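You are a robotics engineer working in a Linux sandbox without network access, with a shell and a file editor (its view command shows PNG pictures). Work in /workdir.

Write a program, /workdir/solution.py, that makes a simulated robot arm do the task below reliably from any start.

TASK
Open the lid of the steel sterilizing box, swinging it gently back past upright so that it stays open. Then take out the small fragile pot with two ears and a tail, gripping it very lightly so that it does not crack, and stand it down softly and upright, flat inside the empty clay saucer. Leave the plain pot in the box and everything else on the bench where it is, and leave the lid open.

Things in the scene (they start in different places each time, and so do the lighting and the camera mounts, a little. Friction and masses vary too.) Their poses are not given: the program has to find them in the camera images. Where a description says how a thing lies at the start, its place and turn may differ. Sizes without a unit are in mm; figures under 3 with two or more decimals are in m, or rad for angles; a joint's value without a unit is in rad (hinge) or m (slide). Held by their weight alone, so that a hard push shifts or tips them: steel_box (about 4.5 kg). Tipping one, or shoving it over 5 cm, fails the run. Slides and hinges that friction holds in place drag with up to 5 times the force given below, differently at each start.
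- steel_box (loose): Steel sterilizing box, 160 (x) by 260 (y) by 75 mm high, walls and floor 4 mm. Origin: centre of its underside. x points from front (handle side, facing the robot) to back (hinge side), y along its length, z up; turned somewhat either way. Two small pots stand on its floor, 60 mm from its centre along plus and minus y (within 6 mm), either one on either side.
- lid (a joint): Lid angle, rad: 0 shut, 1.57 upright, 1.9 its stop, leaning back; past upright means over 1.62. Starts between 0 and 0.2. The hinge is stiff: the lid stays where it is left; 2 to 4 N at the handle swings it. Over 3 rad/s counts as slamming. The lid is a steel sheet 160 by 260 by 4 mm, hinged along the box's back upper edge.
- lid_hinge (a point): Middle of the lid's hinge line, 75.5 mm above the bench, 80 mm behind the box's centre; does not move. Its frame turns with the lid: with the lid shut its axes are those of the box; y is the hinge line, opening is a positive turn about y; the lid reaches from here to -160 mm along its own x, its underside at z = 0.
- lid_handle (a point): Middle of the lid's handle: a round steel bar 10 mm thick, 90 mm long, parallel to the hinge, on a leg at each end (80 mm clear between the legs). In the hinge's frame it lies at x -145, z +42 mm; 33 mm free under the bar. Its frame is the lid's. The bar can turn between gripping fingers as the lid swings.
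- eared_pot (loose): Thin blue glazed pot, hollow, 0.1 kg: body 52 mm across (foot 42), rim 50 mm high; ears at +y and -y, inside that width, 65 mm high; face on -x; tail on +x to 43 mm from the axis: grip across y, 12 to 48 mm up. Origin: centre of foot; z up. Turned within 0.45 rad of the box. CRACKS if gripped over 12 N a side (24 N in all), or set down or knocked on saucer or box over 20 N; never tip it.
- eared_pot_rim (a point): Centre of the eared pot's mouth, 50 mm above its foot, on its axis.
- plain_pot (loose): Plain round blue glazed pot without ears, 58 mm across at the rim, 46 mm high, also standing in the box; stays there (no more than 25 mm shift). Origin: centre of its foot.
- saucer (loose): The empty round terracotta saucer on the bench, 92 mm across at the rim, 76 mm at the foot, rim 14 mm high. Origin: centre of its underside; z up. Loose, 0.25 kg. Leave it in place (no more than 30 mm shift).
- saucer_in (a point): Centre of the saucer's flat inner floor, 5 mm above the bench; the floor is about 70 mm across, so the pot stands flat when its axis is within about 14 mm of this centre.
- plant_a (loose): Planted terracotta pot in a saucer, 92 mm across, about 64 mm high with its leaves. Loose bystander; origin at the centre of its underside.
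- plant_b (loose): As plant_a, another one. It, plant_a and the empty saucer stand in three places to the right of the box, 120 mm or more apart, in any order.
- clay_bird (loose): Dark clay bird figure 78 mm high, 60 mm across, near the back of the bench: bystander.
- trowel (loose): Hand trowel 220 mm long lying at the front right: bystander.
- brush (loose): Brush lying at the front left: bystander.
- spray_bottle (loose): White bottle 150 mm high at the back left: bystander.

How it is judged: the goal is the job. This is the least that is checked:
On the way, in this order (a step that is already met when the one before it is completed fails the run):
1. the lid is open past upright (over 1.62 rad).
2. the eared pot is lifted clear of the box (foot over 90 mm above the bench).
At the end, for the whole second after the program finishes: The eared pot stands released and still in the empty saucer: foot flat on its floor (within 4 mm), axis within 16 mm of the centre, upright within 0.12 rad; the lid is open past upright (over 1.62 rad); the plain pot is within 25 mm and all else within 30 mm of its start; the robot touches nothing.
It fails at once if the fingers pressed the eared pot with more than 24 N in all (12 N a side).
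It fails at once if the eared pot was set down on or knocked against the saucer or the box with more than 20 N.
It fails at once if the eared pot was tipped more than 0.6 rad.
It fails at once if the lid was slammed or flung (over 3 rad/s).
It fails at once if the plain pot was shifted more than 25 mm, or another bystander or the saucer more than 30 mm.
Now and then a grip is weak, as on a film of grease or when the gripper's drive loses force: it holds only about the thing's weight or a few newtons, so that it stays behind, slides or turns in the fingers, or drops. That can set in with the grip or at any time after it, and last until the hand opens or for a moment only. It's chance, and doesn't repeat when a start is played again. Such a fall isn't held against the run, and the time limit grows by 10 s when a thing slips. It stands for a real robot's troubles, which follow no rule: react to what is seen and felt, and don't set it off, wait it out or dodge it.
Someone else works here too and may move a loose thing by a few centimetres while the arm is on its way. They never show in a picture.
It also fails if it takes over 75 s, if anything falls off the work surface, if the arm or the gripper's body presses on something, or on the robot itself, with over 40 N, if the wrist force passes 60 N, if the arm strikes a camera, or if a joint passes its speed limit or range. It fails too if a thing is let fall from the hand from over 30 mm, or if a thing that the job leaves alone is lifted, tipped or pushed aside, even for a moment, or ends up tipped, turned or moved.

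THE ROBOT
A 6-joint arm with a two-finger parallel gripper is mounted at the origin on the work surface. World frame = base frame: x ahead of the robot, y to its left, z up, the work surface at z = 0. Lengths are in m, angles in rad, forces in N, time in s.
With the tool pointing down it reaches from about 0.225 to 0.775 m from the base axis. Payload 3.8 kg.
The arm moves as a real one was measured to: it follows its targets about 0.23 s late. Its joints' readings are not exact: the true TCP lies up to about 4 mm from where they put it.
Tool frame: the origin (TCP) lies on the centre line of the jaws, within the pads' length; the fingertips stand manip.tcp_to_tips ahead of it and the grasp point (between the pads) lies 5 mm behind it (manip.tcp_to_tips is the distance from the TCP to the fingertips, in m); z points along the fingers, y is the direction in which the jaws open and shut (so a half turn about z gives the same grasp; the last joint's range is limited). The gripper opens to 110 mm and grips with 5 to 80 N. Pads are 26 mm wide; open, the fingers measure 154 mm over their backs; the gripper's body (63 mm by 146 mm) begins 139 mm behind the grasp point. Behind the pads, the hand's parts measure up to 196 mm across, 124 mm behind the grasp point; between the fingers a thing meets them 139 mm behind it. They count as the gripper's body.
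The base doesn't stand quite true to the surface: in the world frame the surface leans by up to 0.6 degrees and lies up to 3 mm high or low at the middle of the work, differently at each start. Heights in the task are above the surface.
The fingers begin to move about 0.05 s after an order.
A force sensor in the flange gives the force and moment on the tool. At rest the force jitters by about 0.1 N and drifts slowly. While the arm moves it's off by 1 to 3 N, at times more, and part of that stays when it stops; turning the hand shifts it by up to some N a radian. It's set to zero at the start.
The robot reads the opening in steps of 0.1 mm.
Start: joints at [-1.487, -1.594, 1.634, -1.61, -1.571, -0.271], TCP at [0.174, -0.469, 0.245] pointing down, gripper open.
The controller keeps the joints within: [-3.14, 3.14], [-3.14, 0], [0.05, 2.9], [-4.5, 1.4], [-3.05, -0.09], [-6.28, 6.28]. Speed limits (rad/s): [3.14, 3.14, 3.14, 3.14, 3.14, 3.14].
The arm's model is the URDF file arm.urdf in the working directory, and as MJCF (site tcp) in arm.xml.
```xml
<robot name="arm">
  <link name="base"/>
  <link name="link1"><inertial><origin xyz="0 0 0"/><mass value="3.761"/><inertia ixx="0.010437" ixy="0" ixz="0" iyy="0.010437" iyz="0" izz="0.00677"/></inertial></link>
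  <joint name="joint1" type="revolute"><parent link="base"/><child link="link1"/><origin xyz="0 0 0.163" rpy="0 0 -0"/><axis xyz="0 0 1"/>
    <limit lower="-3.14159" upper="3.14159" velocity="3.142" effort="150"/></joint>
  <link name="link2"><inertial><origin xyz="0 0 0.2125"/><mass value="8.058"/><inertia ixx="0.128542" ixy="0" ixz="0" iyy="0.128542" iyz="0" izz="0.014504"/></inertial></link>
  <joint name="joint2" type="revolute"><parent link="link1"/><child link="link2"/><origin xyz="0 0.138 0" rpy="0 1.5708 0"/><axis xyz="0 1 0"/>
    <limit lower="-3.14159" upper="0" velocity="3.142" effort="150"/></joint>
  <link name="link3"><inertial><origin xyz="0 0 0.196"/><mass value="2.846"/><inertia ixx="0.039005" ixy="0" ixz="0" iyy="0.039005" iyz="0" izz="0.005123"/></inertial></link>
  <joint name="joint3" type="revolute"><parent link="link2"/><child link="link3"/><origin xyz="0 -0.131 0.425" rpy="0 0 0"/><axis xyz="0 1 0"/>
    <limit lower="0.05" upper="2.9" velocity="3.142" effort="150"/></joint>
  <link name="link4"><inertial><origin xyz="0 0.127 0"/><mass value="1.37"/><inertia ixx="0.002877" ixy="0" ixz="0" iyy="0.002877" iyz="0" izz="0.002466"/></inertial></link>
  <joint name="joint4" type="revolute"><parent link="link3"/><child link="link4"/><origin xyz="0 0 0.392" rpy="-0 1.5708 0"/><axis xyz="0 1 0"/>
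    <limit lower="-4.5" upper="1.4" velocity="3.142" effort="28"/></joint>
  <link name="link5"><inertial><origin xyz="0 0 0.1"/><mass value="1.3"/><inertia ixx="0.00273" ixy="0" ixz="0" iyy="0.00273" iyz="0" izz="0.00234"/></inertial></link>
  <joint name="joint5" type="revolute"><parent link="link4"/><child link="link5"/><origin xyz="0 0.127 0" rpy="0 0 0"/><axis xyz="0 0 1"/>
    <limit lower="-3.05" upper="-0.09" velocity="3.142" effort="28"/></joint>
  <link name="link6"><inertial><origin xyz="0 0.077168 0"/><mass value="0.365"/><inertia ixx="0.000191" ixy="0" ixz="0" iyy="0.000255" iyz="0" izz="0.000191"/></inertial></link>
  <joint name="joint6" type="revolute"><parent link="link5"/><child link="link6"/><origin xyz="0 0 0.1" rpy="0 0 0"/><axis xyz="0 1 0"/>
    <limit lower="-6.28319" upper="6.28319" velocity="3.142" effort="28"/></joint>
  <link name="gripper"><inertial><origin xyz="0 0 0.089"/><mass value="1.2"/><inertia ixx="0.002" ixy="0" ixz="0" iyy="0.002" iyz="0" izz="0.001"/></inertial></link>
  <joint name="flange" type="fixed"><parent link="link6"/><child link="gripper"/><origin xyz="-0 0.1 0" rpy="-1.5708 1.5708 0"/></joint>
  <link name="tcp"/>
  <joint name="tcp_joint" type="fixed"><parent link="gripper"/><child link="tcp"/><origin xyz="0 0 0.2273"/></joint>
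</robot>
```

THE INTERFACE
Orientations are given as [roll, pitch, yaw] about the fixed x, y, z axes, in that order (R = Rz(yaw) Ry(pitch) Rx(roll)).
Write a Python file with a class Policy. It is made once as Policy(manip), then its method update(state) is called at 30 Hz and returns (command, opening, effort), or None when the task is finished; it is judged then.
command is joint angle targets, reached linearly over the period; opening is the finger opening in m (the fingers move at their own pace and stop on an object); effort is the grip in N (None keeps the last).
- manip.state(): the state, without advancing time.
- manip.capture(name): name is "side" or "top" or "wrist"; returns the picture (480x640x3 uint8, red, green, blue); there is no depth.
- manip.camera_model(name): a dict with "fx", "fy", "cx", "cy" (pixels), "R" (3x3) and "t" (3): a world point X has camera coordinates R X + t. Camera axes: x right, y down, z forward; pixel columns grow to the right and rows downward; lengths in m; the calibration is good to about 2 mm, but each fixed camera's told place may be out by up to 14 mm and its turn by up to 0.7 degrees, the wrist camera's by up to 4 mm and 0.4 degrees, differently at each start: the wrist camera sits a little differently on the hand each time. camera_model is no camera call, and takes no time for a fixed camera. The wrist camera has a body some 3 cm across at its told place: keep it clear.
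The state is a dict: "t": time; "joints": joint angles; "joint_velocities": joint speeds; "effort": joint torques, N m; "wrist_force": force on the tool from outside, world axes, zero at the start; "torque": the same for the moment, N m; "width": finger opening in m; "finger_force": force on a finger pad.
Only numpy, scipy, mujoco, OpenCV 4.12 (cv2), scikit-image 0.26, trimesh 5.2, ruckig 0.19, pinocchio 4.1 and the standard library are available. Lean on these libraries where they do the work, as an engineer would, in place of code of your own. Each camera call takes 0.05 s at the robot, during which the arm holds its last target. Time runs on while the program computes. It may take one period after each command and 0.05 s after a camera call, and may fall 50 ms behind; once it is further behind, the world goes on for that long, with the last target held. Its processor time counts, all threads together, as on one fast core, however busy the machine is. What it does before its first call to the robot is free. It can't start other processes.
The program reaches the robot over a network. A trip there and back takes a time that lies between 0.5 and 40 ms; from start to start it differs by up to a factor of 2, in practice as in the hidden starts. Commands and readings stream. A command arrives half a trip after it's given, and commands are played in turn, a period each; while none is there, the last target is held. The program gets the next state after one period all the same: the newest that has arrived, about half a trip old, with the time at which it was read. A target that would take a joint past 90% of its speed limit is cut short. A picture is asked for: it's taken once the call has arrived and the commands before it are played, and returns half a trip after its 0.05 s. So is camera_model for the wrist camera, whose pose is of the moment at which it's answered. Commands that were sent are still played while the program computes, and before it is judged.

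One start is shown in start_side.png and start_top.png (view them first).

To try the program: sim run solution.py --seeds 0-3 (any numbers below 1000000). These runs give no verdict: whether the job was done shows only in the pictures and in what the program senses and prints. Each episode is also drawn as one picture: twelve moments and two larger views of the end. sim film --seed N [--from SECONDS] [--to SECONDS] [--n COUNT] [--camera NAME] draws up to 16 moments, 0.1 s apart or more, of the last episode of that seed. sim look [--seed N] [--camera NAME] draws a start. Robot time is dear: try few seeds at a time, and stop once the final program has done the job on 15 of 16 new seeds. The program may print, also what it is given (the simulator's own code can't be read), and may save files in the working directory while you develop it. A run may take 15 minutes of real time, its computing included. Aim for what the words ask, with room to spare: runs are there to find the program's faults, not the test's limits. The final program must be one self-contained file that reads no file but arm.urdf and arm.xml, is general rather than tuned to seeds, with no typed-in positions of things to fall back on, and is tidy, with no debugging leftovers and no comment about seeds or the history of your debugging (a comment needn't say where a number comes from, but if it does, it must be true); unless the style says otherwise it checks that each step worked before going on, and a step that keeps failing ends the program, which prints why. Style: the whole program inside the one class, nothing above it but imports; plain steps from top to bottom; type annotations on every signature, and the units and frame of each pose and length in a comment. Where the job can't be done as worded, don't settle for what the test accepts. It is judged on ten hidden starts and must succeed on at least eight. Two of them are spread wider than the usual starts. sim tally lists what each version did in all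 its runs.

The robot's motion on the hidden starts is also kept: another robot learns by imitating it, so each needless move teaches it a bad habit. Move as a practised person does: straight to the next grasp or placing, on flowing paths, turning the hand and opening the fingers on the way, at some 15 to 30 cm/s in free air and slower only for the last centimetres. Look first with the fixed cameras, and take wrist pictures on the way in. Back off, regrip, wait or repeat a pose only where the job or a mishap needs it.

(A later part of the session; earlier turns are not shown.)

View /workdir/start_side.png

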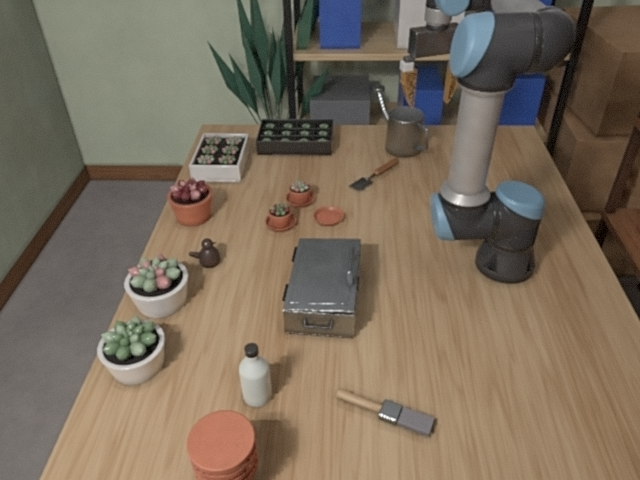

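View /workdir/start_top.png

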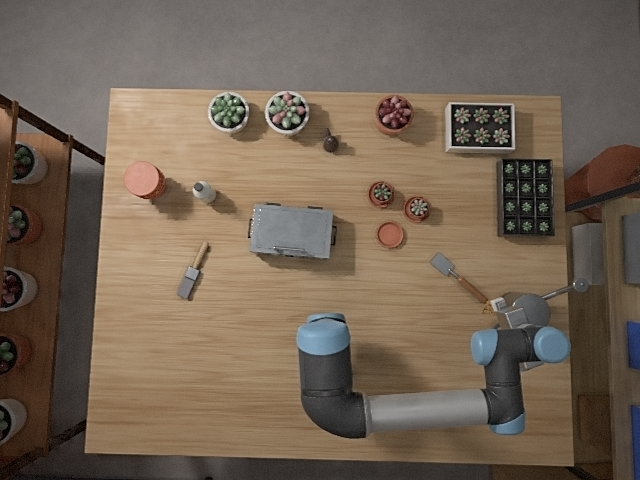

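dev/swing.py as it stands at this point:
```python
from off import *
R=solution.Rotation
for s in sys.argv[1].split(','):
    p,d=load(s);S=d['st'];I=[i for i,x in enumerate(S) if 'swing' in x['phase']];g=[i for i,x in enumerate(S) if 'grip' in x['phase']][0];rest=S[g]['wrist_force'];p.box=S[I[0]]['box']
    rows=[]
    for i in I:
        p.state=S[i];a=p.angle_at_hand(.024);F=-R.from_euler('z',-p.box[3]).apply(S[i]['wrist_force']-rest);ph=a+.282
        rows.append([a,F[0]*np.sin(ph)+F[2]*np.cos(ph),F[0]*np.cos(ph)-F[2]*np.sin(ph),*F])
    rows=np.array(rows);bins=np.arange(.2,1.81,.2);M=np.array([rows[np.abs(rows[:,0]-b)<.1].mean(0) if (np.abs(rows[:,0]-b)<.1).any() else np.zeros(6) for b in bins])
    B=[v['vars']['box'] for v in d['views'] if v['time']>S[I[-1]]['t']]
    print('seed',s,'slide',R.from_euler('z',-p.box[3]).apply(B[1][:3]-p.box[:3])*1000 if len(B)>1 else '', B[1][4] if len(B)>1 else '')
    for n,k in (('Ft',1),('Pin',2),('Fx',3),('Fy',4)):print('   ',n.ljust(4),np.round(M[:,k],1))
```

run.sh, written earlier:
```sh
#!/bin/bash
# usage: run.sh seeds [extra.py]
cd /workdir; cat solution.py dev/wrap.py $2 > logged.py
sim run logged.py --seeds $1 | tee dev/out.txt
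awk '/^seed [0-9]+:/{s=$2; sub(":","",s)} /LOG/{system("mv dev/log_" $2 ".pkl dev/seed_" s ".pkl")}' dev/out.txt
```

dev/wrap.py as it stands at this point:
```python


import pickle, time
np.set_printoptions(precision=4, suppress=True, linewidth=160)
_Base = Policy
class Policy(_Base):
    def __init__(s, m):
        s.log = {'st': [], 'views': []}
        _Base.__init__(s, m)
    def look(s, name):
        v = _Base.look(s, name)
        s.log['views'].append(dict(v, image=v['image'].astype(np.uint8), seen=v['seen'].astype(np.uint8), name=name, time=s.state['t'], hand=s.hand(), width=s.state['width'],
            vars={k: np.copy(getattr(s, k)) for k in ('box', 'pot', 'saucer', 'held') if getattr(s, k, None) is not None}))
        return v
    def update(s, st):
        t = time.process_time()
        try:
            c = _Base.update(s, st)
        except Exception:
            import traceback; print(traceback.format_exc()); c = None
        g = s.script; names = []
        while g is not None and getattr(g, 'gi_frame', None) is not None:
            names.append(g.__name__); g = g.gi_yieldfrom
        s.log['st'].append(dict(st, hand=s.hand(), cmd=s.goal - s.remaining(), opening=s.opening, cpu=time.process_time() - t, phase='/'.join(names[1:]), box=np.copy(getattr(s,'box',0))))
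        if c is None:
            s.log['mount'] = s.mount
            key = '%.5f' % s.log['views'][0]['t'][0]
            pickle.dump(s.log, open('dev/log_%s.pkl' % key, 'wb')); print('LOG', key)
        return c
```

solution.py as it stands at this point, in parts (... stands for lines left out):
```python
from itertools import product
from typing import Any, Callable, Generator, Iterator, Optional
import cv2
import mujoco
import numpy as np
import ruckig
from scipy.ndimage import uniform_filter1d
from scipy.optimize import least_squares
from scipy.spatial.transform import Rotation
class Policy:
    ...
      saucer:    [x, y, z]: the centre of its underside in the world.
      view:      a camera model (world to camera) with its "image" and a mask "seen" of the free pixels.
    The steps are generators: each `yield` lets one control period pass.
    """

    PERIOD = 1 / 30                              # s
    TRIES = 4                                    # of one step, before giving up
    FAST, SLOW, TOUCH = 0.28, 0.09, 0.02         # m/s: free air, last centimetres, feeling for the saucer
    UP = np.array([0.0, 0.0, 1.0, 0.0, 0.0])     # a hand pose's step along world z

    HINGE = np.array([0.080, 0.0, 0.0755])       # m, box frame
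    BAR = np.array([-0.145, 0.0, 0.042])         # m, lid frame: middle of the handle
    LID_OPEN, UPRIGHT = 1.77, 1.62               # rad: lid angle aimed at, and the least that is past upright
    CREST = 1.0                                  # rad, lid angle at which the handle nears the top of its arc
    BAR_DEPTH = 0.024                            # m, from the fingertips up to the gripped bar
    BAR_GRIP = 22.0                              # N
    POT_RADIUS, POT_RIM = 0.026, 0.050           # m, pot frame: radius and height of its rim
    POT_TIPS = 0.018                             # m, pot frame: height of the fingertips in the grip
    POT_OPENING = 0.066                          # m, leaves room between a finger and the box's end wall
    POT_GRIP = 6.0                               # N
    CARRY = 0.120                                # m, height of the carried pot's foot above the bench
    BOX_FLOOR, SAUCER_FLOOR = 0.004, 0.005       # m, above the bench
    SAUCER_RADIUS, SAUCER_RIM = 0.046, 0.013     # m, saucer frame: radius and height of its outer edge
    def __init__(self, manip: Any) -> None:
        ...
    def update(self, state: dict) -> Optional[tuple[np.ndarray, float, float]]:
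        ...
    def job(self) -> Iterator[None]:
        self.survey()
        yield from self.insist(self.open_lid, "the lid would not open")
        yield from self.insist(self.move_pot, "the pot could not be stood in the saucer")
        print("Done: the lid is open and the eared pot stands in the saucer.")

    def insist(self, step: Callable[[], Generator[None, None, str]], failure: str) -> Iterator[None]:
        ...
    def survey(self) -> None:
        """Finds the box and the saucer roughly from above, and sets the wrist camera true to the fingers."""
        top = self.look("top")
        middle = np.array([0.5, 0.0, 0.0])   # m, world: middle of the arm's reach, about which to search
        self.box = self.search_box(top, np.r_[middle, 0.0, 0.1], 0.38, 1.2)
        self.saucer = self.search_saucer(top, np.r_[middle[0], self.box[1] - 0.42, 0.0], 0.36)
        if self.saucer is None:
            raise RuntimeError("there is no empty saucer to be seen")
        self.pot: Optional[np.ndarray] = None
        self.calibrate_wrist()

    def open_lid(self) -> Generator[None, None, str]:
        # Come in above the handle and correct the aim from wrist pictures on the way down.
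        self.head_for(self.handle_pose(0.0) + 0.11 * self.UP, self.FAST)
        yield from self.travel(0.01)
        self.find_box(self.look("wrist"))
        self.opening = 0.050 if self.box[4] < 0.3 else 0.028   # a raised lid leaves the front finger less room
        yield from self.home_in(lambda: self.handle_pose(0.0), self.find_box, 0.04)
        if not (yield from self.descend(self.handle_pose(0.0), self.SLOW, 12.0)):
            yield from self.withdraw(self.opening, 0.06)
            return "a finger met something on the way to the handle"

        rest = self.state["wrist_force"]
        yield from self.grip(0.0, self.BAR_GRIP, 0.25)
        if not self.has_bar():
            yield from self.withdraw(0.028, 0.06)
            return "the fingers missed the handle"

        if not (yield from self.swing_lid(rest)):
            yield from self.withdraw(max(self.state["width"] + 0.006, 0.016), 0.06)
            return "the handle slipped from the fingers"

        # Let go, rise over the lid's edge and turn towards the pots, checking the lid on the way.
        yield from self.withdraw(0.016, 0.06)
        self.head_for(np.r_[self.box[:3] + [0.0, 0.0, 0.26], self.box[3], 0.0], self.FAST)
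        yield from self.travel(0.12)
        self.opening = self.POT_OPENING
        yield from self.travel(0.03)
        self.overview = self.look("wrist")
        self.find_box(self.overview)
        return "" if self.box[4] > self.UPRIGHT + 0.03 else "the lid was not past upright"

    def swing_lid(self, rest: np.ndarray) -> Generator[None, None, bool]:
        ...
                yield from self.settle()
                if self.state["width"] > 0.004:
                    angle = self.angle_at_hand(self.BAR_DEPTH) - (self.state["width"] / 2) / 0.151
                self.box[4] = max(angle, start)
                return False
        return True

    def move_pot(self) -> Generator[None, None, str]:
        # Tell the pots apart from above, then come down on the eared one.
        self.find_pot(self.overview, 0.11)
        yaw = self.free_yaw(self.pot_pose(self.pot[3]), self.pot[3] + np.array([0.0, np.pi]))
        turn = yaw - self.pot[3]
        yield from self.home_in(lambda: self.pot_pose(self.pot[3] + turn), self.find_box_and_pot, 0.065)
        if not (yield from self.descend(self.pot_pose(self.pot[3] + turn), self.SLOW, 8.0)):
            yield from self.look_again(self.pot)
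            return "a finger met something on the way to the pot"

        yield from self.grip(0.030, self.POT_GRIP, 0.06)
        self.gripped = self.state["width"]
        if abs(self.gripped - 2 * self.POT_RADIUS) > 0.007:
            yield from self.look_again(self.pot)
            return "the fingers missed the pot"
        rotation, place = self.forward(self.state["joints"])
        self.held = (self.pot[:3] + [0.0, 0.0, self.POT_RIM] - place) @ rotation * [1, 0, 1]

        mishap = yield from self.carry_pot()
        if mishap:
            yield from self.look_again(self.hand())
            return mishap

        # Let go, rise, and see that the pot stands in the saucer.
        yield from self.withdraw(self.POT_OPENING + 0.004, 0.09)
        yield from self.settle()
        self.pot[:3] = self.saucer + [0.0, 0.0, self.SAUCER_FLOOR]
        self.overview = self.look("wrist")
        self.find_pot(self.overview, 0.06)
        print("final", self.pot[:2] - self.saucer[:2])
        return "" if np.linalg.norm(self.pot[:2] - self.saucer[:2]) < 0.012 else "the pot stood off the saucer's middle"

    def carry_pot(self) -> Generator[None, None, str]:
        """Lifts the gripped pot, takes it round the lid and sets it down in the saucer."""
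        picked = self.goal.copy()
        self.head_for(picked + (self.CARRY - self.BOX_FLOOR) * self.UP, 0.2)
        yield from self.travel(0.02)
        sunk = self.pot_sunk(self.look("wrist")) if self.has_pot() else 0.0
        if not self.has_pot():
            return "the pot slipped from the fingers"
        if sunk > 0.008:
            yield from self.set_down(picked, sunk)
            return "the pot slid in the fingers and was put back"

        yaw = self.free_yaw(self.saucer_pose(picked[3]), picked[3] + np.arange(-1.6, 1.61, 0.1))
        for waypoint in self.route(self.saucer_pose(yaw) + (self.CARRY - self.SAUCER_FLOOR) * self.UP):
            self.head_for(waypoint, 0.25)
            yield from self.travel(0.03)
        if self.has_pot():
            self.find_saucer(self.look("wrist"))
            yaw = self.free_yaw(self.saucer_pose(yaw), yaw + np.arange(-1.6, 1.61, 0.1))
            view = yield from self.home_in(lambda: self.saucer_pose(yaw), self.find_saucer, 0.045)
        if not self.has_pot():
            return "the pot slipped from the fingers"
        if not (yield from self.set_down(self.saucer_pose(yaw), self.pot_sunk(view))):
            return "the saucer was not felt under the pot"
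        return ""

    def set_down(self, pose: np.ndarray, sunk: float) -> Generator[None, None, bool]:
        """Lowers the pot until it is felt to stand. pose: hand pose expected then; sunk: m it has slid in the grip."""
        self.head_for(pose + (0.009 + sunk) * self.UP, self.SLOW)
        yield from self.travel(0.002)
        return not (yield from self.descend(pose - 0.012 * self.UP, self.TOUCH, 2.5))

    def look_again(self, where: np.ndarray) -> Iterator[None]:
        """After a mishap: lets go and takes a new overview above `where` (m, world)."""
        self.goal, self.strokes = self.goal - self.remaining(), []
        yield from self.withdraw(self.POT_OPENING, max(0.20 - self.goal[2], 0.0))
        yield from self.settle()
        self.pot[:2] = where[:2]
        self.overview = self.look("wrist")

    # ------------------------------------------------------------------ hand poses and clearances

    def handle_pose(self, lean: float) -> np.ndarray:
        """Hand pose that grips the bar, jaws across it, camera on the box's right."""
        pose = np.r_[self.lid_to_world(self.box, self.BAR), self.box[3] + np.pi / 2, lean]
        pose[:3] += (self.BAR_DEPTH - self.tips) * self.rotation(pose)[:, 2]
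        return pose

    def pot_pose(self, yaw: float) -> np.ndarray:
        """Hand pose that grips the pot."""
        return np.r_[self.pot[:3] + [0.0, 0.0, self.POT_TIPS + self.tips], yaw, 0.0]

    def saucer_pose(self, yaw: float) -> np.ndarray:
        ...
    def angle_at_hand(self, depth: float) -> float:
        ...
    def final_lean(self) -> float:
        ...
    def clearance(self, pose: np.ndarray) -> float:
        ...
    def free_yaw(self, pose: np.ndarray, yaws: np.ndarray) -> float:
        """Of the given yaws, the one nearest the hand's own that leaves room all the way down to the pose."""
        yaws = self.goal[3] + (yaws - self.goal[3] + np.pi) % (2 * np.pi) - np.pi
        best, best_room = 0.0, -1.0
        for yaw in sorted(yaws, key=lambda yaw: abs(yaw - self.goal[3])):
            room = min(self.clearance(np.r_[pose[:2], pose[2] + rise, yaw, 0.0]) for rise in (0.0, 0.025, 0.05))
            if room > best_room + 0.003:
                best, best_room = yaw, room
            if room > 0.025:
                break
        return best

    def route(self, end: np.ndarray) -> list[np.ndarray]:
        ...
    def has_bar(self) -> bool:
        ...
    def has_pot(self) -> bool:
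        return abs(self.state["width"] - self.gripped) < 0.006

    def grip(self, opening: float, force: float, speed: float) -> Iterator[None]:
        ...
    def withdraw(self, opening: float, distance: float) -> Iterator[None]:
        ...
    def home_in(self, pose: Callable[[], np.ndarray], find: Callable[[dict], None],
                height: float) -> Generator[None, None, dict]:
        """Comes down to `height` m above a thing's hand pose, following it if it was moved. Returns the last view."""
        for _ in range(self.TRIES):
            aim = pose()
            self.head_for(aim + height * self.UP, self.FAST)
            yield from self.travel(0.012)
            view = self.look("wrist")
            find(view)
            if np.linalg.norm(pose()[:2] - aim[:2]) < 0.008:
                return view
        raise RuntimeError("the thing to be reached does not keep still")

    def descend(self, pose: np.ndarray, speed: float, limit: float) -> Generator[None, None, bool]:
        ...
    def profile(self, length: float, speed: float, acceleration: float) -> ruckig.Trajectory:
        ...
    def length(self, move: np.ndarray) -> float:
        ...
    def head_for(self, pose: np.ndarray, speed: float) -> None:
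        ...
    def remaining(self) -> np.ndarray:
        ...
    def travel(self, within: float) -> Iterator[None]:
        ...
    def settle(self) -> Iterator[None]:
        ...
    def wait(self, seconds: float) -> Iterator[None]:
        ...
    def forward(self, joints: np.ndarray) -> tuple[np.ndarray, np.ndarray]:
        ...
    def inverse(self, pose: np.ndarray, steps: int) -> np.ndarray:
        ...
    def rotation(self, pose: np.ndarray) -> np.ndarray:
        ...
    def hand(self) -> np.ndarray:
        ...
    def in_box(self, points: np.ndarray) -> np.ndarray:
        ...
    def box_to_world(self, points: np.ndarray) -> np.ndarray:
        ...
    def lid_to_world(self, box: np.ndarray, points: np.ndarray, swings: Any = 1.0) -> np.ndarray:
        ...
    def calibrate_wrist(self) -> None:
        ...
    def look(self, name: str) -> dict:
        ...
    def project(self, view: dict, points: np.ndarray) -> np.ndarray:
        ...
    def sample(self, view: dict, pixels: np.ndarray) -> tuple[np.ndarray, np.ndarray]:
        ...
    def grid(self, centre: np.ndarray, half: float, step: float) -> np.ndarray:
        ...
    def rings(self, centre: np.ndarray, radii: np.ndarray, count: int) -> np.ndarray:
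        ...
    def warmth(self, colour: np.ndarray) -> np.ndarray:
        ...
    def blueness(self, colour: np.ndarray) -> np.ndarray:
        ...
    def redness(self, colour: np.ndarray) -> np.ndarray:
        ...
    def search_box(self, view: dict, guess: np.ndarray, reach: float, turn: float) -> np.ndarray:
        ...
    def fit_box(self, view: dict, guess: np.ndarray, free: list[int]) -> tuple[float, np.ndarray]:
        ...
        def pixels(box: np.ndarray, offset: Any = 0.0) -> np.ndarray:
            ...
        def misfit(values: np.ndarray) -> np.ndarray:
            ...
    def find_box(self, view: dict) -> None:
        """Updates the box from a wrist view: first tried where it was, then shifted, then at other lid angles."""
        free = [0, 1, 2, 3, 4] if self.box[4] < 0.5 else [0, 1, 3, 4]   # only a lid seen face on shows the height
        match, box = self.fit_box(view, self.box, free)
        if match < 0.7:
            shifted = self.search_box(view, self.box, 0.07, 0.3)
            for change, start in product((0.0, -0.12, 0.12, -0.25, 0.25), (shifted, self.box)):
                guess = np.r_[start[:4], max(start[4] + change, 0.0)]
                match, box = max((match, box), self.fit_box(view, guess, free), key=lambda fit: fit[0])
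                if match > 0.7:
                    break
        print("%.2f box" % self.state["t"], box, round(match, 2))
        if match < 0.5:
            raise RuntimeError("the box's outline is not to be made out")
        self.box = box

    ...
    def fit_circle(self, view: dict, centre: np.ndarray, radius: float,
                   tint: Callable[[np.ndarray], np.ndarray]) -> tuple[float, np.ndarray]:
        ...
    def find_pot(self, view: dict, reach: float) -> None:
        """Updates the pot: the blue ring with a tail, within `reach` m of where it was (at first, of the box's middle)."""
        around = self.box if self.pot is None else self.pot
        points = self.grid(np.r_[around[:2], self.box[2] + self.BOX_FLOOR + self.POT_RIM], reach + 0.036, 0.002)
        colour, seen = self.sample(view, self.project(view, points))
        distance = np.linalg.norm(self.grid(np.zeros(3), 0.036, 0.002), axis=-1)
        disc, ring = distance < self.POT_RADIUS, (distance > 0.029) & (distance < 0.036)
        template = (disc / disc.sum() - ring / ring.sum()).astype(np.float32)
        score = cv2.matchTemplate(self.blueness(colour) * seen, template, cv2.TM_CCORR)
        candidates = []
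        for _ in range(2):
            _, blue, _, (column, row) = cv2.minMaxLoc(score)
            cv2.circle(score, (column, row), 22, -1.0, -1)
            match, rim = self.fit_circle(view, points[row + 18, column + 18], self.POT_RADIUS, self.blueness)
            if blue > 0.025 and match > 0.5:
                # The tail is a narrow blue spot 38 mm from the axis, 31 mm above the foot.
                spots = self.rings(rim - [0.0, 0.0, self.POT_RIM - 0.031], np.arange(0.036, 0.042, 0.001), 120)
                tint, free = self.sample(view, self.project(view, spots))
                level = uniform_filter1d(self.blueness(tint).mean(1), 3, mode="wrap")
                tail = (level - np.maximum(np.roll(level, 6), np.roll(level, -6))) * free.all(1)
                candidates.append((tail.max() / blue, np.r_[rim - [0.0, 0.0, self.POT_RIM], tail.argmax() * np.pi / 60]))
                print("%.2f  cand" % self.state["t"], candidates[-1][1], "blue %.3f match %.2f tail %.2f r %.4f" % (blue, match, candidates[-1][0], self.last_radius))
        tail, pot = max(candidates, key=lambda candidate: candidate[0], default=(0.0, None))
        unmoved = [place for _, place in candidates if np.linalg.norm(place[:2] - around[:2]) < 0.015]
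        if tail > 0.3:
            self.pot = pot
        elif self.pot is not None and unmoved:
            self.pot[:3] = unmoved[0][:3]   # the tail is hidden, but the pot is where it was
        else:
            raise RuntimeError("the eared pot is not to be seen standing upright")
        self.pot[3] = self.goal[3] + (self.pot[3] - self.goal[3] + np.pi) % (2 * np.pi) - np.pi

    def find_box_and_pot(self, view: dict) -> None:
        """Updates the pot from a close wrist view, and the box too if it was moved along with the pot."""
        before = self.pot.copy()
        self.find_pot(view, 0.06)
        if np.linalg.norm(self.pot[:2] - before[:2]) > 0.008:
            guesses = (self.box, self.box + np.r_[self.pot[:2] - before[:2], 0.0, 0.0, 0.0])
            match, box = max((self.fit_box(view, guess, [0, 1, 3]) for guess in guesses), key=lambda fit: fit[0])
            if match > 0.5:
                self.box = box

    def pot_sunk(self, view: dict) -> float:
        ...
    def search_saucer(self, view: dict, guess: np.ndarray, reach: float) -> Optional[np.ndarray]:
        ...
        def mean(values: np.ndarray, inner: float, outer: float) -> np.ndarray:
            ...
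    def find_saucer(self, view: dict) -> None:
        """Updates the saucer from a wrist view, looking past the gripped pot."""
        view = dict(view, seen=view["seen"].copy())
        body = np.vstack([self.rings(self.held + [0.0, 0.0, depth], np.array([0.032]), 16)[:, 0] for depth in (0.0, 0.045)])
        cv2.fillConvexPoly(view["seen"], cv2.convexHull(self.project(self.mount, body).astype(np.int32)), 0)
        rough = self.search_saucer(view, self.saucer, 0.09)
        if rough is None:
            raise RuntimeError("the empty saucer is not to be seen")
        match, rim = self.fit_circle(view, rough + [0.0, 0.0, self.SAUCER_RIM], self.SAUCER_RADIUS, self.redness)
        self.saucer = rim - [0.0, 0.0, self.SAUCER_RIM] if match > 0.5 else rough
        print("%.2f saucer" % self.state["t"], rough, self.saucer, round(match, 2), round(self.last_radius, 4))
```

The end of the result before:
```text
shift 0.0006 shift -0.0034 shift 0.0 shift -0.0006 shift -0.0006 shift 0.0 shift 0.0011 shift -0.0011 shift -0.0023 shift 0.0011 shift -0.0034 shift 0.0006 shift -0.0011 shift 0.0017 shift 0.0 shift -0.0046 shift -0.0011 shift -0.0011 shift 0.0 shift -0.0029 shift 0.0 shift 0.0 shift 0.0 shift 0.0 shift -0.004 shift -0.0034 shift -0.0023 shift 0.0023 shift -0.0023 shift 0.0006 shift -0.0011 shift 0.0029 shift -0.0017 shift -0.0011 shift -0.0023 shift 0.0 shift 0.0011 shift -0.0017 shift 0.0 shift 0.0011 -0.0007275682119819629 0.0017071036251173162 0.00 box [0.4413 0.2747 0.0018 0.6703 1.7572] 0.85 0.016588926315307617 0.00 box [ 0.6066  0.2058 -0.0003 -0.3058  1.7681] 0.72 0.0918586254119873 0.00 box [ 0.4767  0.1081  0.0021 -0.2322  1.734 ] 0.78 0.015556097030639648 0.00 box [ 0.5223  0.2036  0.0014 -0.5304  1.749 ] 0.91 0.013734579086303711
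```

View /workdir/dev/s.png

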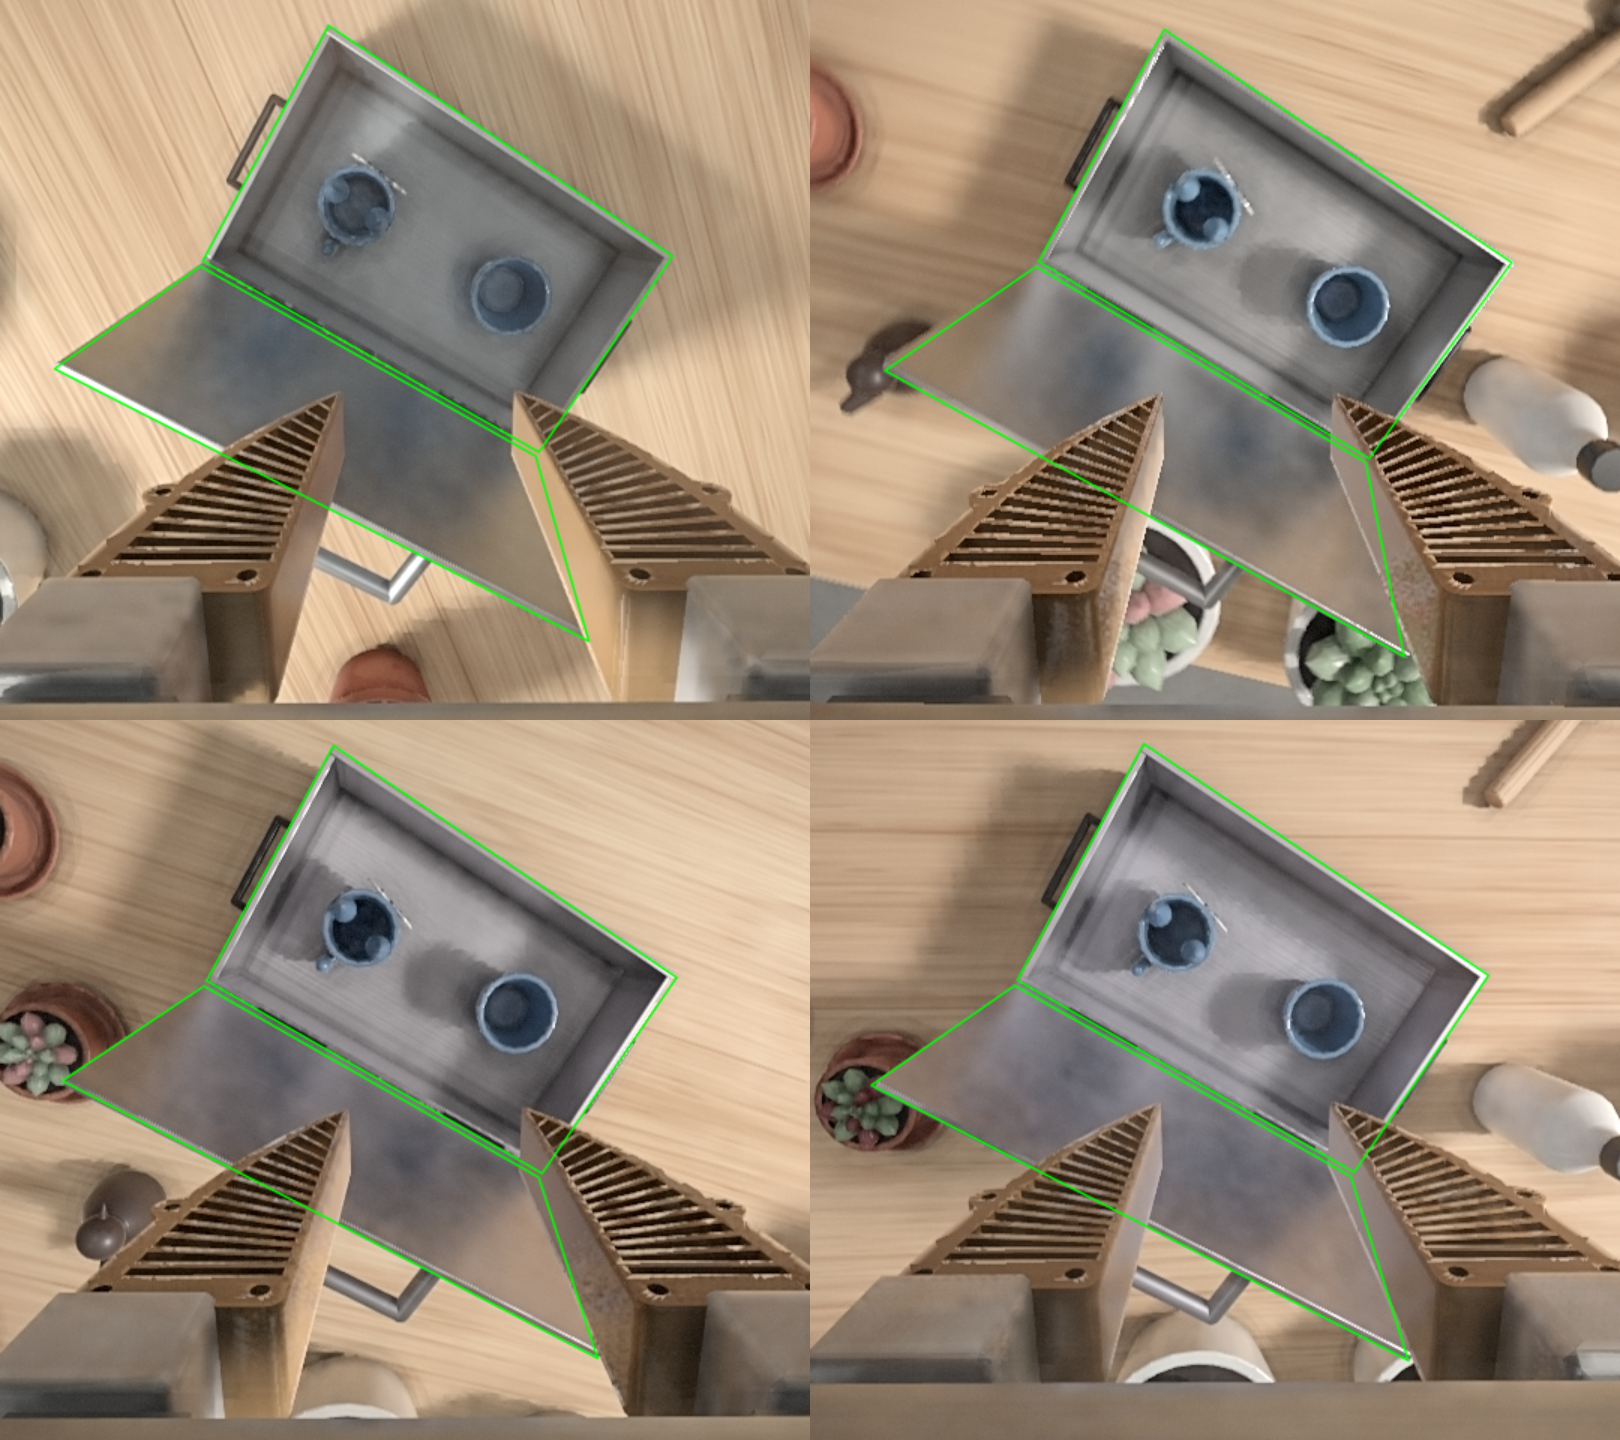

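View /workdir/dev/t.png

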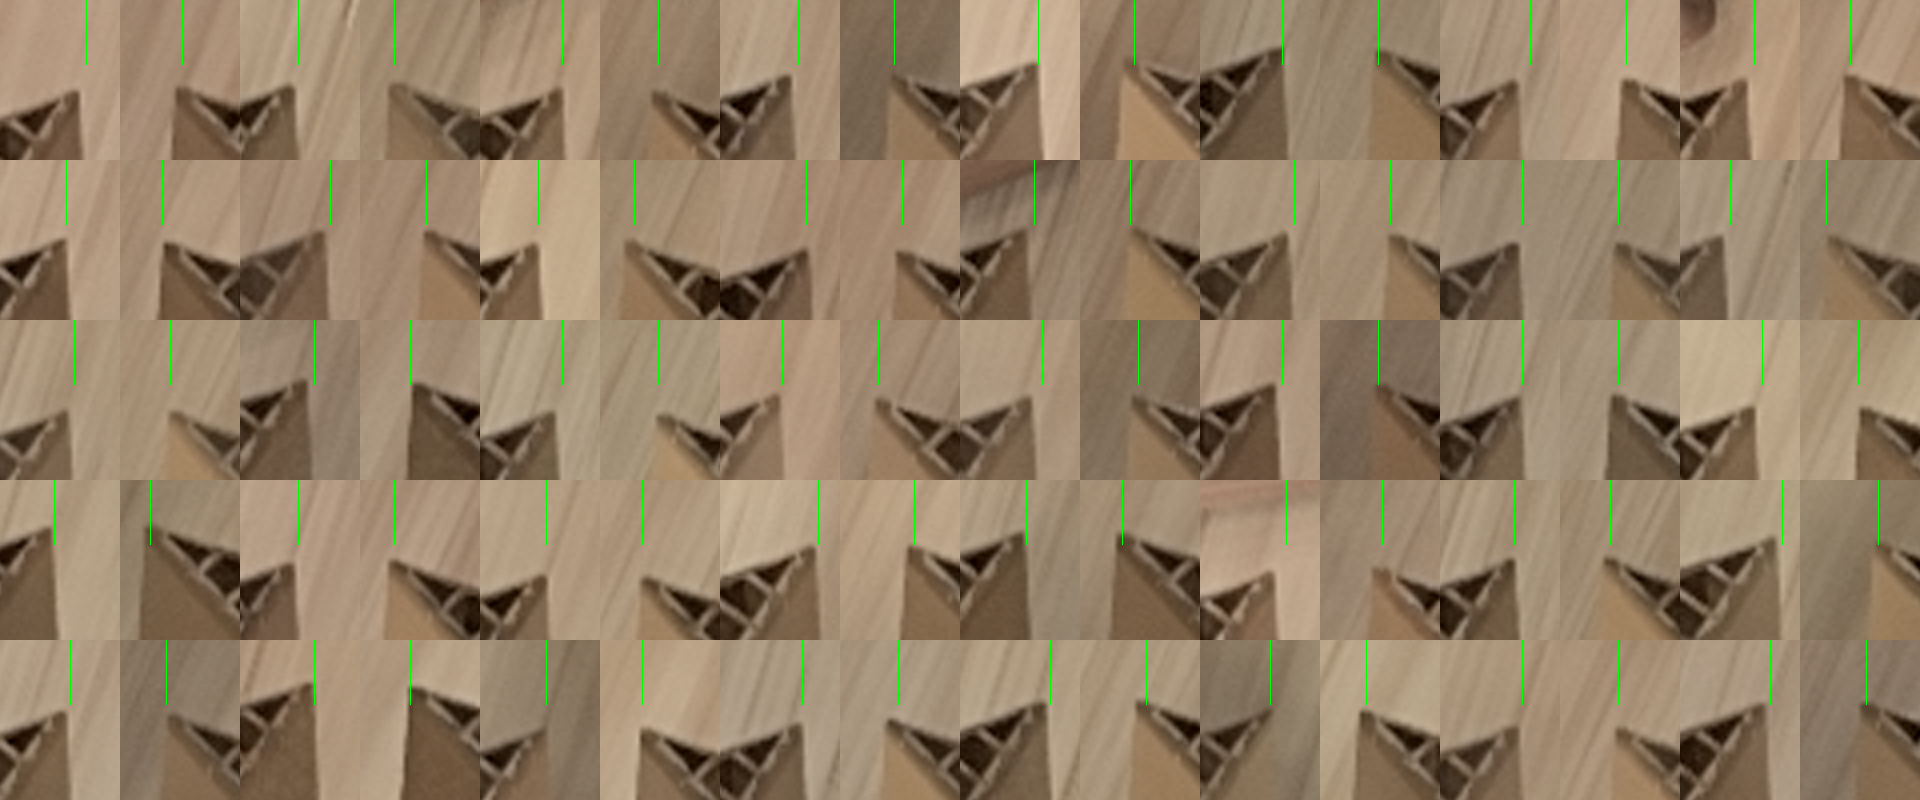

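```bash
cd /workdir; python - <<'E'
s=open('solution.py').read()
def rep(a,b):
    global s
    assert a in s,a
    s=s.replace(a,b)
a=s.index("    def move_pot(");b=s.index("    # ------------------------------------------------------------------ hand poses")
s=s[:a]+'''    def move_pot(self) -> Generator[None, None, str]:
        # Tell the pots apart in the view from above, then come down on the eared one.
        self.find_pot(self.overview, 0.11)
        if self.pot_in_saucer():
            return ""
        yaw = self.free_yaw(self.pot_pose(self.pot[3]), self.pot[3] + np.array([0.0, np.pi]))
        yield from self.home_in(lambda: self.pot_pose(yaw), self.find_pot_and_box, 0.065, 0.008)
        if not (yield from self.descend(self.pot_pose(yaw), self.SLOW, 8.0)):
            yield from self.look_again(self.pot)
            return "a finger met something on the way to the pot"

        # Close slowly and lightly, and note where the pot sits in the hand.
        yield from self.grip(0.030, self.POT_GRIP, 0.06)
        if not self.has_pot():
            yield from self.look_again(self.pot)
            return "the fingers missed the pot"
        rotation, place = self.forward(self.state["joints"])
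        self.held = (self.pot[:3] + [0.0, 0.0, self.POT_RIM] - place) @ rotation * [1, 0, 1]

        mishap = yield from self.while_holding(self.carry_pot())
        if mishap:
            yield from self.look_again(self.hand())
            return mishap

        # Let go, rise, and see that the pot stands in the saucer.
        yield from self.withdraw(self.POT_OPENING, 0.08)
        yield from self.settle()
        self.pot[:2] = self.saucer[:2]
        self.overview = self.look("wrist")
        self.find_pot(self.overview, 0.06)
        print("final", self.pot[:2] - self.saucer[:2])
        return "" if self.pot_in_saucer() else "the pot stood off the saucer's middle"

    def carry_pot(self) -> Generator[None, None, str]:
        # Lift the pot clear of the box and see that it has come along.
        picked = self.goal.copy()
        self.head_for(picked + (self.CARRY - self.BOX_FLOOR) * self.UP, 0.2)
        yield from self.travel(0.02)
        sunk = self.pot_sunk(self.look("wrist"))
        if sunk > 0.010:
            yield from self.set_down(picked, sunk)
            return "the pot slid in the fingers and was put back"

        # Take it past the lid to the saucer, turning the hand only if the box is in its way there.
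        turns = np.arange(-16, 17) * 0.1
        yaw = self.free_yaw(self.saucer_pose(picked[3]), picked[3] + turns)
        for waypoint in self.route(self.saucer_pose(yaw) + (self.CARRY - self.SAUCER_FLOOR) * self.UP):
            self.head_for(waypoint, 0.25)
            yield from self.travel(0.03)
        view = yield from self.home_in(lambda: self.saucer_pose(self.free_yaw(self.saucer_pose(yaw), yaw + turns)),
                                       self.find_saucer, 0.05, 0.025)
        felt = yield from self.set_down(self.saucer_pose(self.goal[3]), self.pot_sunk(view))
        return "" if felt else "the saucer was not felt under the pot"

    def set_down(self, pose: np.ndarray, sunk: float) -> Generator[None, None, bool]:
        """Lowers the pot until it is felt to stand. pose: hand pose expected then; sunk: m it has slid in the grip."""
        self.head_for(pose + (0.007 + sunk) * self.UP, self.SLOW)
        yield from self.travel(0.002)
        felt = not (yield from self.descend(pose - 0.014 * self.UP, self.TOUCH, 2.2))
        print("touch %.4f" % (self.hand()[2] - pose[2]))
        return felt

    def look_again(self, where: np.ndarray) -> Iterator[None]:
        """After a mishap: lets go, rises and takes a new view from above `where` (m, world)."""
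        self.goal, self.strokes = self.goal - self.remaining(), []
        yield from self.withdraw(self.POT_OPENING, max(0.18 - self.goal[2], 0.0))
        self.head_for(np.r_[where[:2], self.goal[2:]], self.FAST)
        yield from self.settle()
        self.pot[:2] = where[:2]
        self.overview = self.look("wrist")

    def pot_in_saucer(self) -> bool:
        return bool(np.linalg.norm(self.pot[:2] - self.saucer[:2]) < 0.011)

'''+s[b:]
rep('''        """Hand pose that grips the pot."""
''','''        """Hand pose that grips the pot across its ears, turned whichever way is nearer to `yaw`."""
        yaw += (self.pot[3] - yaw + np.pi / 2) % np.pi - np.pi / 2
''')
rep("        self.pot[3] = self.goal[3] + (self.pot[3] - self.goal[3] + np.pi) % (2 * np.pi) - np.pi\n","")
rep("def find_box_and_pot(self, view: dict) -> None:","def find_pot_and_box(self, view: dict) -> None:")
rep('''        return abs(self.state["width"] - self.gripped) < 0.006
''','''        return 0.045 < self.state["width"] < 0.056

    def while_holding(self, steps: Generator[None, None, str]) -> Generator[None, None, str]:
        """Runs steps, breaking off as soon as the pot is gone from between the fingers."""
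        while self.has_pot():
            try:
                next(steps)
            except StopIteration as end:
                return end.value
            yield
        return "the pot slipped from the fingers"
''')
rep('''                height: float) -> Generator''','''                height: float, tolerance: float) -> Generator''')
rep('''        """Comes down to `height` m above a thing's hand pose, following it if it was moved. Returns the last view."""''','''        """Comes down to `height` m above a hand pose, looking as it goes, until the pose shifts by less than
        `tolerance` m. Returns the last view."""''')
rep("aim[:2]) < 0.008:","aim[:2]) < tolerance:")
rep("self.find_box, 0.04)","self.find_box, 0.04, 0.008)")
rep('raise RuntimeError("the thing to be reached does not keep still")','raise RuntimeError("the thing to be reached is not found in the same place twice")')
rep("0.28, 0.09, 0.02 ","0.28, 0.09, 0.015")
rep('''        yaws = self.goal[3] + (yaws - self.goal[3] + np.pi) % (2 * np.pi) - np.pi
''','''        yaws = self.goal[3] + (yaws - self.goal[3] + np.pi) % (2 * np.pi) - np.pi
        yaws = yaws[np.abs(self.joints[5] - (yaws - self.goal[3] + self.remaining()[3])) < 5.9]   # the last joint's range
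''')
rep("        if match < 0.7:\n","        enough = 0.75 if self.box[4] < 0.5 else 0.6                     # a raised lid mirrors the bench\n        if match < enough:\n")
rep("                if match > 0.7:","                if match > enough:")
rep("        if match < 0.5:\n            raise","        if match < 0.4:\n            raise")
a=s.index("        rough = self.search_saucer(view, self.saucer, 0.09)")
s=s[:a]+'''        rough = self.search_saucer(view, self.saucer, 0.09)
        match, rim = 0.0, None
        if rough is not None:
            match, rim = self.fit_circle(view, rough + [0.0, 0.0, self.SAUCER_RIM], self.SAUCER_RADIUS, self.redness)
        print("%.2f saucer" % self.state["t"], self.saucer, rough, rim, round(match, 2), round(self.last_radius, 4))
        if match > 0.6:
            self.saucer = rim - [0.0, 0.0, self.SAUCER_RIM]
        else:
            self.saucer = self.saucer + 0.035 * self.rotation(self.goal)[:, 0]   # it can only be hidden behind the pot
'''
rep('''        self.find_box(self.look("wrist"))
        self.opening = 0.050''','''        self.find_box(self.look("wrist"))
        self.opening = 0.050''')
rep('''        yield from self.insist(self.move_pot''','''        yield from self.insist(self.move_pot''')
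rep('''        self.pot: Optional[np.ndarray] = None
        self.calibrate''','''        print("top", self.box, self.saucer)
        self.pot: Optional[np.ndarray] = None
        self.calibrate''')
open('solution.py','w').write(s)
E
cat >> dev/wrap.py <<'E'
E
python - <<'E'
s=open('/workdir/dev/wrap.py').read()
s=s.replace("            s.log['mount'] = s.mount\n","""            s.log['mount'] = s.mount
            S = s.log['st']
            for ph in ('swing', 'carry'):
                X = [x for x in S if ph in x['phase']]
                if X: print('GRIP', ph, 'w', min(x['width'] for x in X), max(x['width'] for x in X), 'f %.1f %.1f' % (min(x['finger_force'] for x in X), max(x['finger_force'] for x in X)))
            I = [i for i, x in enumerate(S) if 'set_down' in x['phase']]
            if I: print('TOUCH peak %.1f' % (max(x['wrist_force'][2] for x in S[I[0]:I[-1] + 8]) - np.median([S[i]['wrist_force'][2] for i in I])))
""")
open('/workdir/dev/wrap.py','w').write(s)
E
dev/run.sh 9-14 | grep -v -e drawn -e LOG; python dev/swing.py 9,10,11,12,13,14 | grep -e seed -e Ft
```

```text
seed 9: ran (18.01 s, 0.07 s of it while the program computed)
  peaks (forces smoothed over 0.04 s; joint_speed as a share of its limit): {'wrist_N': 12.72, 'joint_speed': 0.59}
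  printed:
    saucer score 0.60 0.03
    top [ 0.58  0.07  0.   -0.2   0.1 ] [ 0.53  -0.134  0.   ]
    shift 0.0017
    2.91 box [ 0.5699  0.0671  0.0013 -0.1661  0.1216] 0.96
    3.51 box [ 0.5698  0.0665  0.0005 -0.1657  0.1225] 0.99
    9.01 box [ 0.5678  0.0652  0.0005 -0.1722  1.7734] 0.87
    9.01  cand [0.5529 0.0056 0.0045 4.5553] blue 0.072 match 1.00 tail 0.02 r 0.0285
    9.01  cand [0.5813 0.1284 0.0045 0.1571] blue 0.064 match 0.78 tail 0.82 r 0.0271
    9.97  cand [0.5816 0.1292 0.0045 0.2094] blue 0.078 match 0.93 tail 0.78 r 0.0266
    12.34 held [0.0012 0.0005 0.    ] 0.88 0.0263
    saucer score 0.83 0.14
    14.17 saucer [ 0.53  -0.134  0.   ] [ 0.518  -0.14    0.0005] [ 0.519  -0.1403  0.0135] 1.0 0.047
    14.17 held [0.0006 0.0014 0.    ] 0.91 0.0253
    touch 0.0010
    16.70  cand [ 0.5204 -0.1405  0.0045  0.733 ] blue 0.076 match 0.91 tail 0.90 r 0.0255
    final [ 0.0015 -0.0002]
    Done: the lid is open and the eared pot stands in the saucer.
    GRIP swing w 0.00696 0.007076 f 22.0 22.0
seed 10: ran (20.35 s, 0.08 s of it while the program computed)
  peaks (forces smoothed over 0.04 s; joint_speed as a share of its limit): {'wrist_N': 12.41, 'joint_speed': 0.58}
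  printed:
    saucer score 0.69 0.06
    top [ 0.615  0.11   0.    -0.1    0.1  ] [ 0.587 -0.337  0.   ]
    shift -0.0034
    3.10 box [ 0.6207  0.1066  0.0056 -0.0855  0.1165] 0.89
    3.67 box [ 0.6224  0.1068  0.0024 -0.0796  0.1421] 0.85
    9.13 box [ 0.6256  0.1025  0.0024 -0.0844  1.7503] 0.82
    9.13  cand [0.6291 0.1557 0.0064 4.3982] blue 0.105 match 0.84 tail 0.05 r 0.0285
    9.13  cand [0.62   0.0475 0.0064 0.2094] blue 0.098 match 0.92 tail 0.55 r 0.0260
    10.10  cand [0.6186 0.0473 0.0064 0.2094] blue 0.107 match 0.97 tail 0.57 r 0.0256
    12.47 held [-0.0009  0.0009  0.    ] 0.94 0.0255
    saucer score 0.76 0.00
    14.78 saucer [ 0.587 -0.337  0.   ] [ 0.593  -0.349   0.0024] [ 0.593  -0.349   0.0154] 0.0 0.0255
    saucer score 0.70 0.00
    15.21 saucer [ 0.6212 -0.3297 -0.    ] [ 0.5942 -0.3537  0.0024] [ 0.5942 -0.3537  0.0154] 0.0 0.0255
    saucer score 0.89 0.00
    15.64 saucer [ 0.6555 -0.3224 -0.    ] [ 0.5985 -0.3464  0.0024] [ 0.5986 -0.3464  0.0154] 1.0 0.0453
    saucer score 0.89 0.00
    16.21 saucer [ 0.5986 -0.3464  0.0024] [ 0.5986 -0.3464  0.0024] [ 0.5987 -0.3467  0.0154] 0.98 0.0455
    16.21 held [-0.0014  0.0003  0.    ] 0.91 0.0247
    touch -0.0012
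    19.04  cand [ 0.598  -0.3475  0.0064  0.2094] blue 0.118 match 0.94 tail 0.50 r 0.0247
    final [-0.0007 -0.0009]
    Done: the lid is open and the eared pot stands in the saucer.
    GRIP swing w 0.007076 0.007076 f 22.0 22.0
seed 11: ran (20.86 s, 0.07 s of it while the program computed)
  peaks (forces smoothed over 0.04 s; joint_speed as a share of its limit): {'wrist_N': 12.02, 'joint_speed': 0.6}
  printed:
    saucer score 0.71 0.02
    top [ 0.595  0.135  0.    -0.2    0.1  ] [ 0.47  -0.282  0.   ]
    shift 0.0006
    3.16 box [ 0.6179  0.1425 -0.0003 -0.227   0.053 ] 1.0
    3.83 box [ 0.6205  0.1414 -0.0039 -0.2364  0.0396] 0.96
    9.47 box [ 0.6216  0.139  -0.0039 -0.2524  1.7863] 0.64
    9.47  cand [0.612  0.0796 0.0001 4.4506] blue 0.123 match 0.77 tail 0.01 r 0.0270
    9.47  cand [0.6358 0.2027 0.0001 5.6549] blue 0.119 match 0.84 tail 0.54 r 0.0269
    10.43  cand [0.6361 0.1993 0.0001 5.7072] blue 0.124 match 0.97 tail 0.61 r 0.0265
    12.80 held [-0.0003 -0.0003  0.    ] 0.9 0.0265
    saucer score 0.32 0.00
    15.57 saucer [ 0.47  -0.282  0.   ] [ 0.491  -0.282  -0.0039] [ 0.491  -0.282   0.0091] 0.0 0.0265
    saucer score 0.32 0.00
    16.01 saucer [ 0.4994 -0.3011  0.    ] [ 0.4934 -0.2831 -0.0039] [ 0.4934 -0.2831  0.0091] 0.0 0.0265
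    saucer score 0.88 0.08
    16.44 saucer [ 0.5287 -0.3201  0.    ] [ 0.4957 -0.2871 -0.0039] [ 0.4951 -0.2859  0.0091] 0.97 0.0461
    saucer score 0.87 0.10
    16.94 saucer [ 0.4951 -0.2859 -0.0039] [ 0.4921 -0.2859 -0.0039] [ 0.4936 -0.285   0.0091] 0.98 0.0463
    16.94 held [-0.0005 -0.0001  0.    ] 0.97 0.0256
    touch 0.0007
    19.55  cand [ 0.4946 -0.2849  0.0001  5.7072] blue 0.138 match 0.95 tail 0.68 r 0.0255
    final [0.0009 0.0001]
    Done: the lid is open and the eared pot stands in the saucer.
    GRIP swing w 0.007076 0.007076 f 22.0 22.0
seed 12: ran (18.69 s, 0.08 s of it while the program computed)
  peaks (forces smoothed over 0.04 s; joint_speed as a share of its limit): {'wrist_N': 12.4, 'joint_speed': 0.64}
  printed:
    saucer score 0.63 0.07
    top [ 0.605  0.155  0.    -0.6    0.1  ] [ 0.539 -0.076  0.   ]
    shift -0.0011
    3.31 box [ 0.6057  0.1429  0.0065 -0.5725  0.0357] 1.0
    3.94 box [ 0.6059  0.1426  0.0052 -0.5739  0.027 ] 1.0
    9.54 box [ 0.6049  0.1418  0.0052 -0.5913  1.7593] 0.96
    9.54  cand [0.5771 0.0924 0.0092 5.3931] blue 0.133 match 0.94 tail 0.49 r 0.0262
    9.54  cand [0.6354 0.1901 0.0092 3.927 ] blue 0.120 match 0.94 tail 0.01 r 0.0242
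    10.50  cand [0.5783 0.0923 0.0092 5.3931] blue 0.115 match 0.96 tail 0.66 r 0.0261
    12.86 held [-0.0007  0.0009  0.    ] 0.88 0.0261
    saucer score 0.37 0.00
    14.59 saucer [ 0.539 -0.076  0.   ] [ 0.545  -0.085   0.0052] [ 0.5457 -0.0876  0.0182] 0.93 0.0464
    14.59 held [-0.0021  0.0012  0.    ] 0.94 0.026
    touch 0.0005
    17.39  cand [ 0.5449 -0.0871  0.0092  4.5553] blue 0.131 match 0.94 tail 0.55 r 0.0253
    final [-0.0008  0.0005]
    Done: the lid is open and the eared pot stands in the saucer.
    GRIP swing w 0.00696 0.007076 f 22.0 22.2
seed 13: ran (19.12 s, 0.08 s of it while the program computed)
  peaks (forces smoothed over 0.04 s; joint_speed as a share of its limit): {'wrist_N': 11.11, 'joint_speed': 0.61}
  printed:
    saucer score 0.69 0.09
    top [0.51  0.205 0.    0.    0.1  ] [ 0.575 -0.281  0.   ]
    shift 0.0017
    3.18 box [0.4894 0.1921 0.0022 0.0129 0.1065] 1.0
    3.78 box [0.4898 0.1924 0.0024 0.0114 0.1048] 1.0
    9.28 box [0.4916 0.1915 0.0024 0.0121 1.7531] 0.93
    9.28  cand [0.4857 0.2545 0.0064 1.5708] blue 0.096 match 0.88 tail 0.05 r 0.0279
    9.28  cand [0.4971 0.1363 0.0064 5.8643] blue 0.092 match 0.91 tail 0.64 r 0.0264
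    10.25  cand [0.4969 0.1368 0.0064 5.8643] blue 0.095 match 0.91 tail 0.74 r 0.0264
    12.62 held [0.0001 0.0015 0.    ] 0.91 0.0261
    saucer score 0.87 0.03
    15.05 saucer [ 0.575 -0.281  0.   ] [ 0.557  -0.293   0.0024] [ 0.5561 -0.2934  0.0154] 0.97 0.0467
    15.05 held [-0.0006  0.0005  0.    ] 0.88 0.0254
    touch -0.0012
    17.82  cand [ 0.5553 -0.2933  0.0064  5.8643] blue 0.100 match 0.95 tail 0.64 r 0.0253
    final [-0.0009  0.    ]
    Done: the lid is open and the eared pot stands in the saucer.
    GRIP swing w 0.00696 0.007076 f 22.0 22.1
seed 14: ran (19.25 s, 0.07 s of it while the program computed)
  peaks (forces smoothed over 0.04 s; joint_speed as a share of its limit): {'wrist_N': 11.72, 'joint_speed': 0.58}
  printed:
    saucer score 0.71 0.05
    top [0.605 0.21  0.    0.1   0.1  ] [ 0.593 -0.198  0.   ]
    shift 0.0
    3.34 box [0.6112 0.2043 0.003  0.116  0.0236] 0.99
    3.98 box [0.6115 0.2042 0.0021 0.1149 0.0306] 1.0
    9.54 box [0.614  0.2012 0.0021 0.1133 1.7752] 0.88
    9.54  cand [0.621  0.1425 0.0061 0.2618] blue 0.075 match 0.92 tail 0.02 r 0.0291
    9.54  cand [0.6086 0.262  0.0061 0.3142] blue 0.060 match 0.81 tail 0.95 r 0.0263
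    10.51  cand [0.6085 0.2618 0.0061 0.3142] blue 0.071 match 0.87 tail 0.94 r 0.0260
    12.88 held [0.0007 0.0003 0.    ] 0.88 0.0261
    saucer score 0.86 0.00
    15.47 saucer [ 0.593 -0.198  0.   ] [ 0.599  -0.21    0.0021] [ 0.6005 -0.208   0.0151] 1.0 0.0463
    15.47 held [0.0003 0.0007 0.    ] 0.91 0.0249
    touch 0.0014
    17.94  cand [ 0.6016 -0.2083  0.0061  0.3142] blue 0.056 match 0.94 tail 0.84 r 0.0252
    final [ 0.0012 -0.0003]
    Done: the lid is open and the eared pot stands in the saucer.
    GRIP swing w 0.00696 0.007076 f 22.0 22.1
6 run
seed 9 slide [-1.7461 -1.6528  0.    ] 1.773424368075263
    Ft   [4.8 8.6 8.5 7.7 7.6 7.4 7.1 6.7 6. ]
seed 10 slide [ 3.4776 -4.0043  0.    ] 1.7502995001666088
    Ft   [3.  6.4 5.7 6.  5.5 5.1 4.5 4.1 4.1]
seed 11 slide [ 1.5322 -2.0304  0.    ] 1.786275207517601
    Ft   [9.4 9.1 9.  9.6 8.8 7.8 8.5 7.6 7.4]
seed 12 slide [-0.3118 -1.2005  0.    ] 1.759297688877252
    Ft   [9.9 9.4 9.5 8.9 8.4 8.5 8.5 7.3 7.3]
seed 13 slide [ 1.7952 -0.8776  0.    ] 1.753095512429566
    Ft   [4.9 8.6 7.8 7.5 7.1 7.7 7.4 6.4 6.3]
seed 14 slide [ 2.178  -3.2974  0.    ] 1.7752346659726783
    Ft   [9.6 9.3 9.2 8.2 8.4 8.6 7.6 7.3 6.8]
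```

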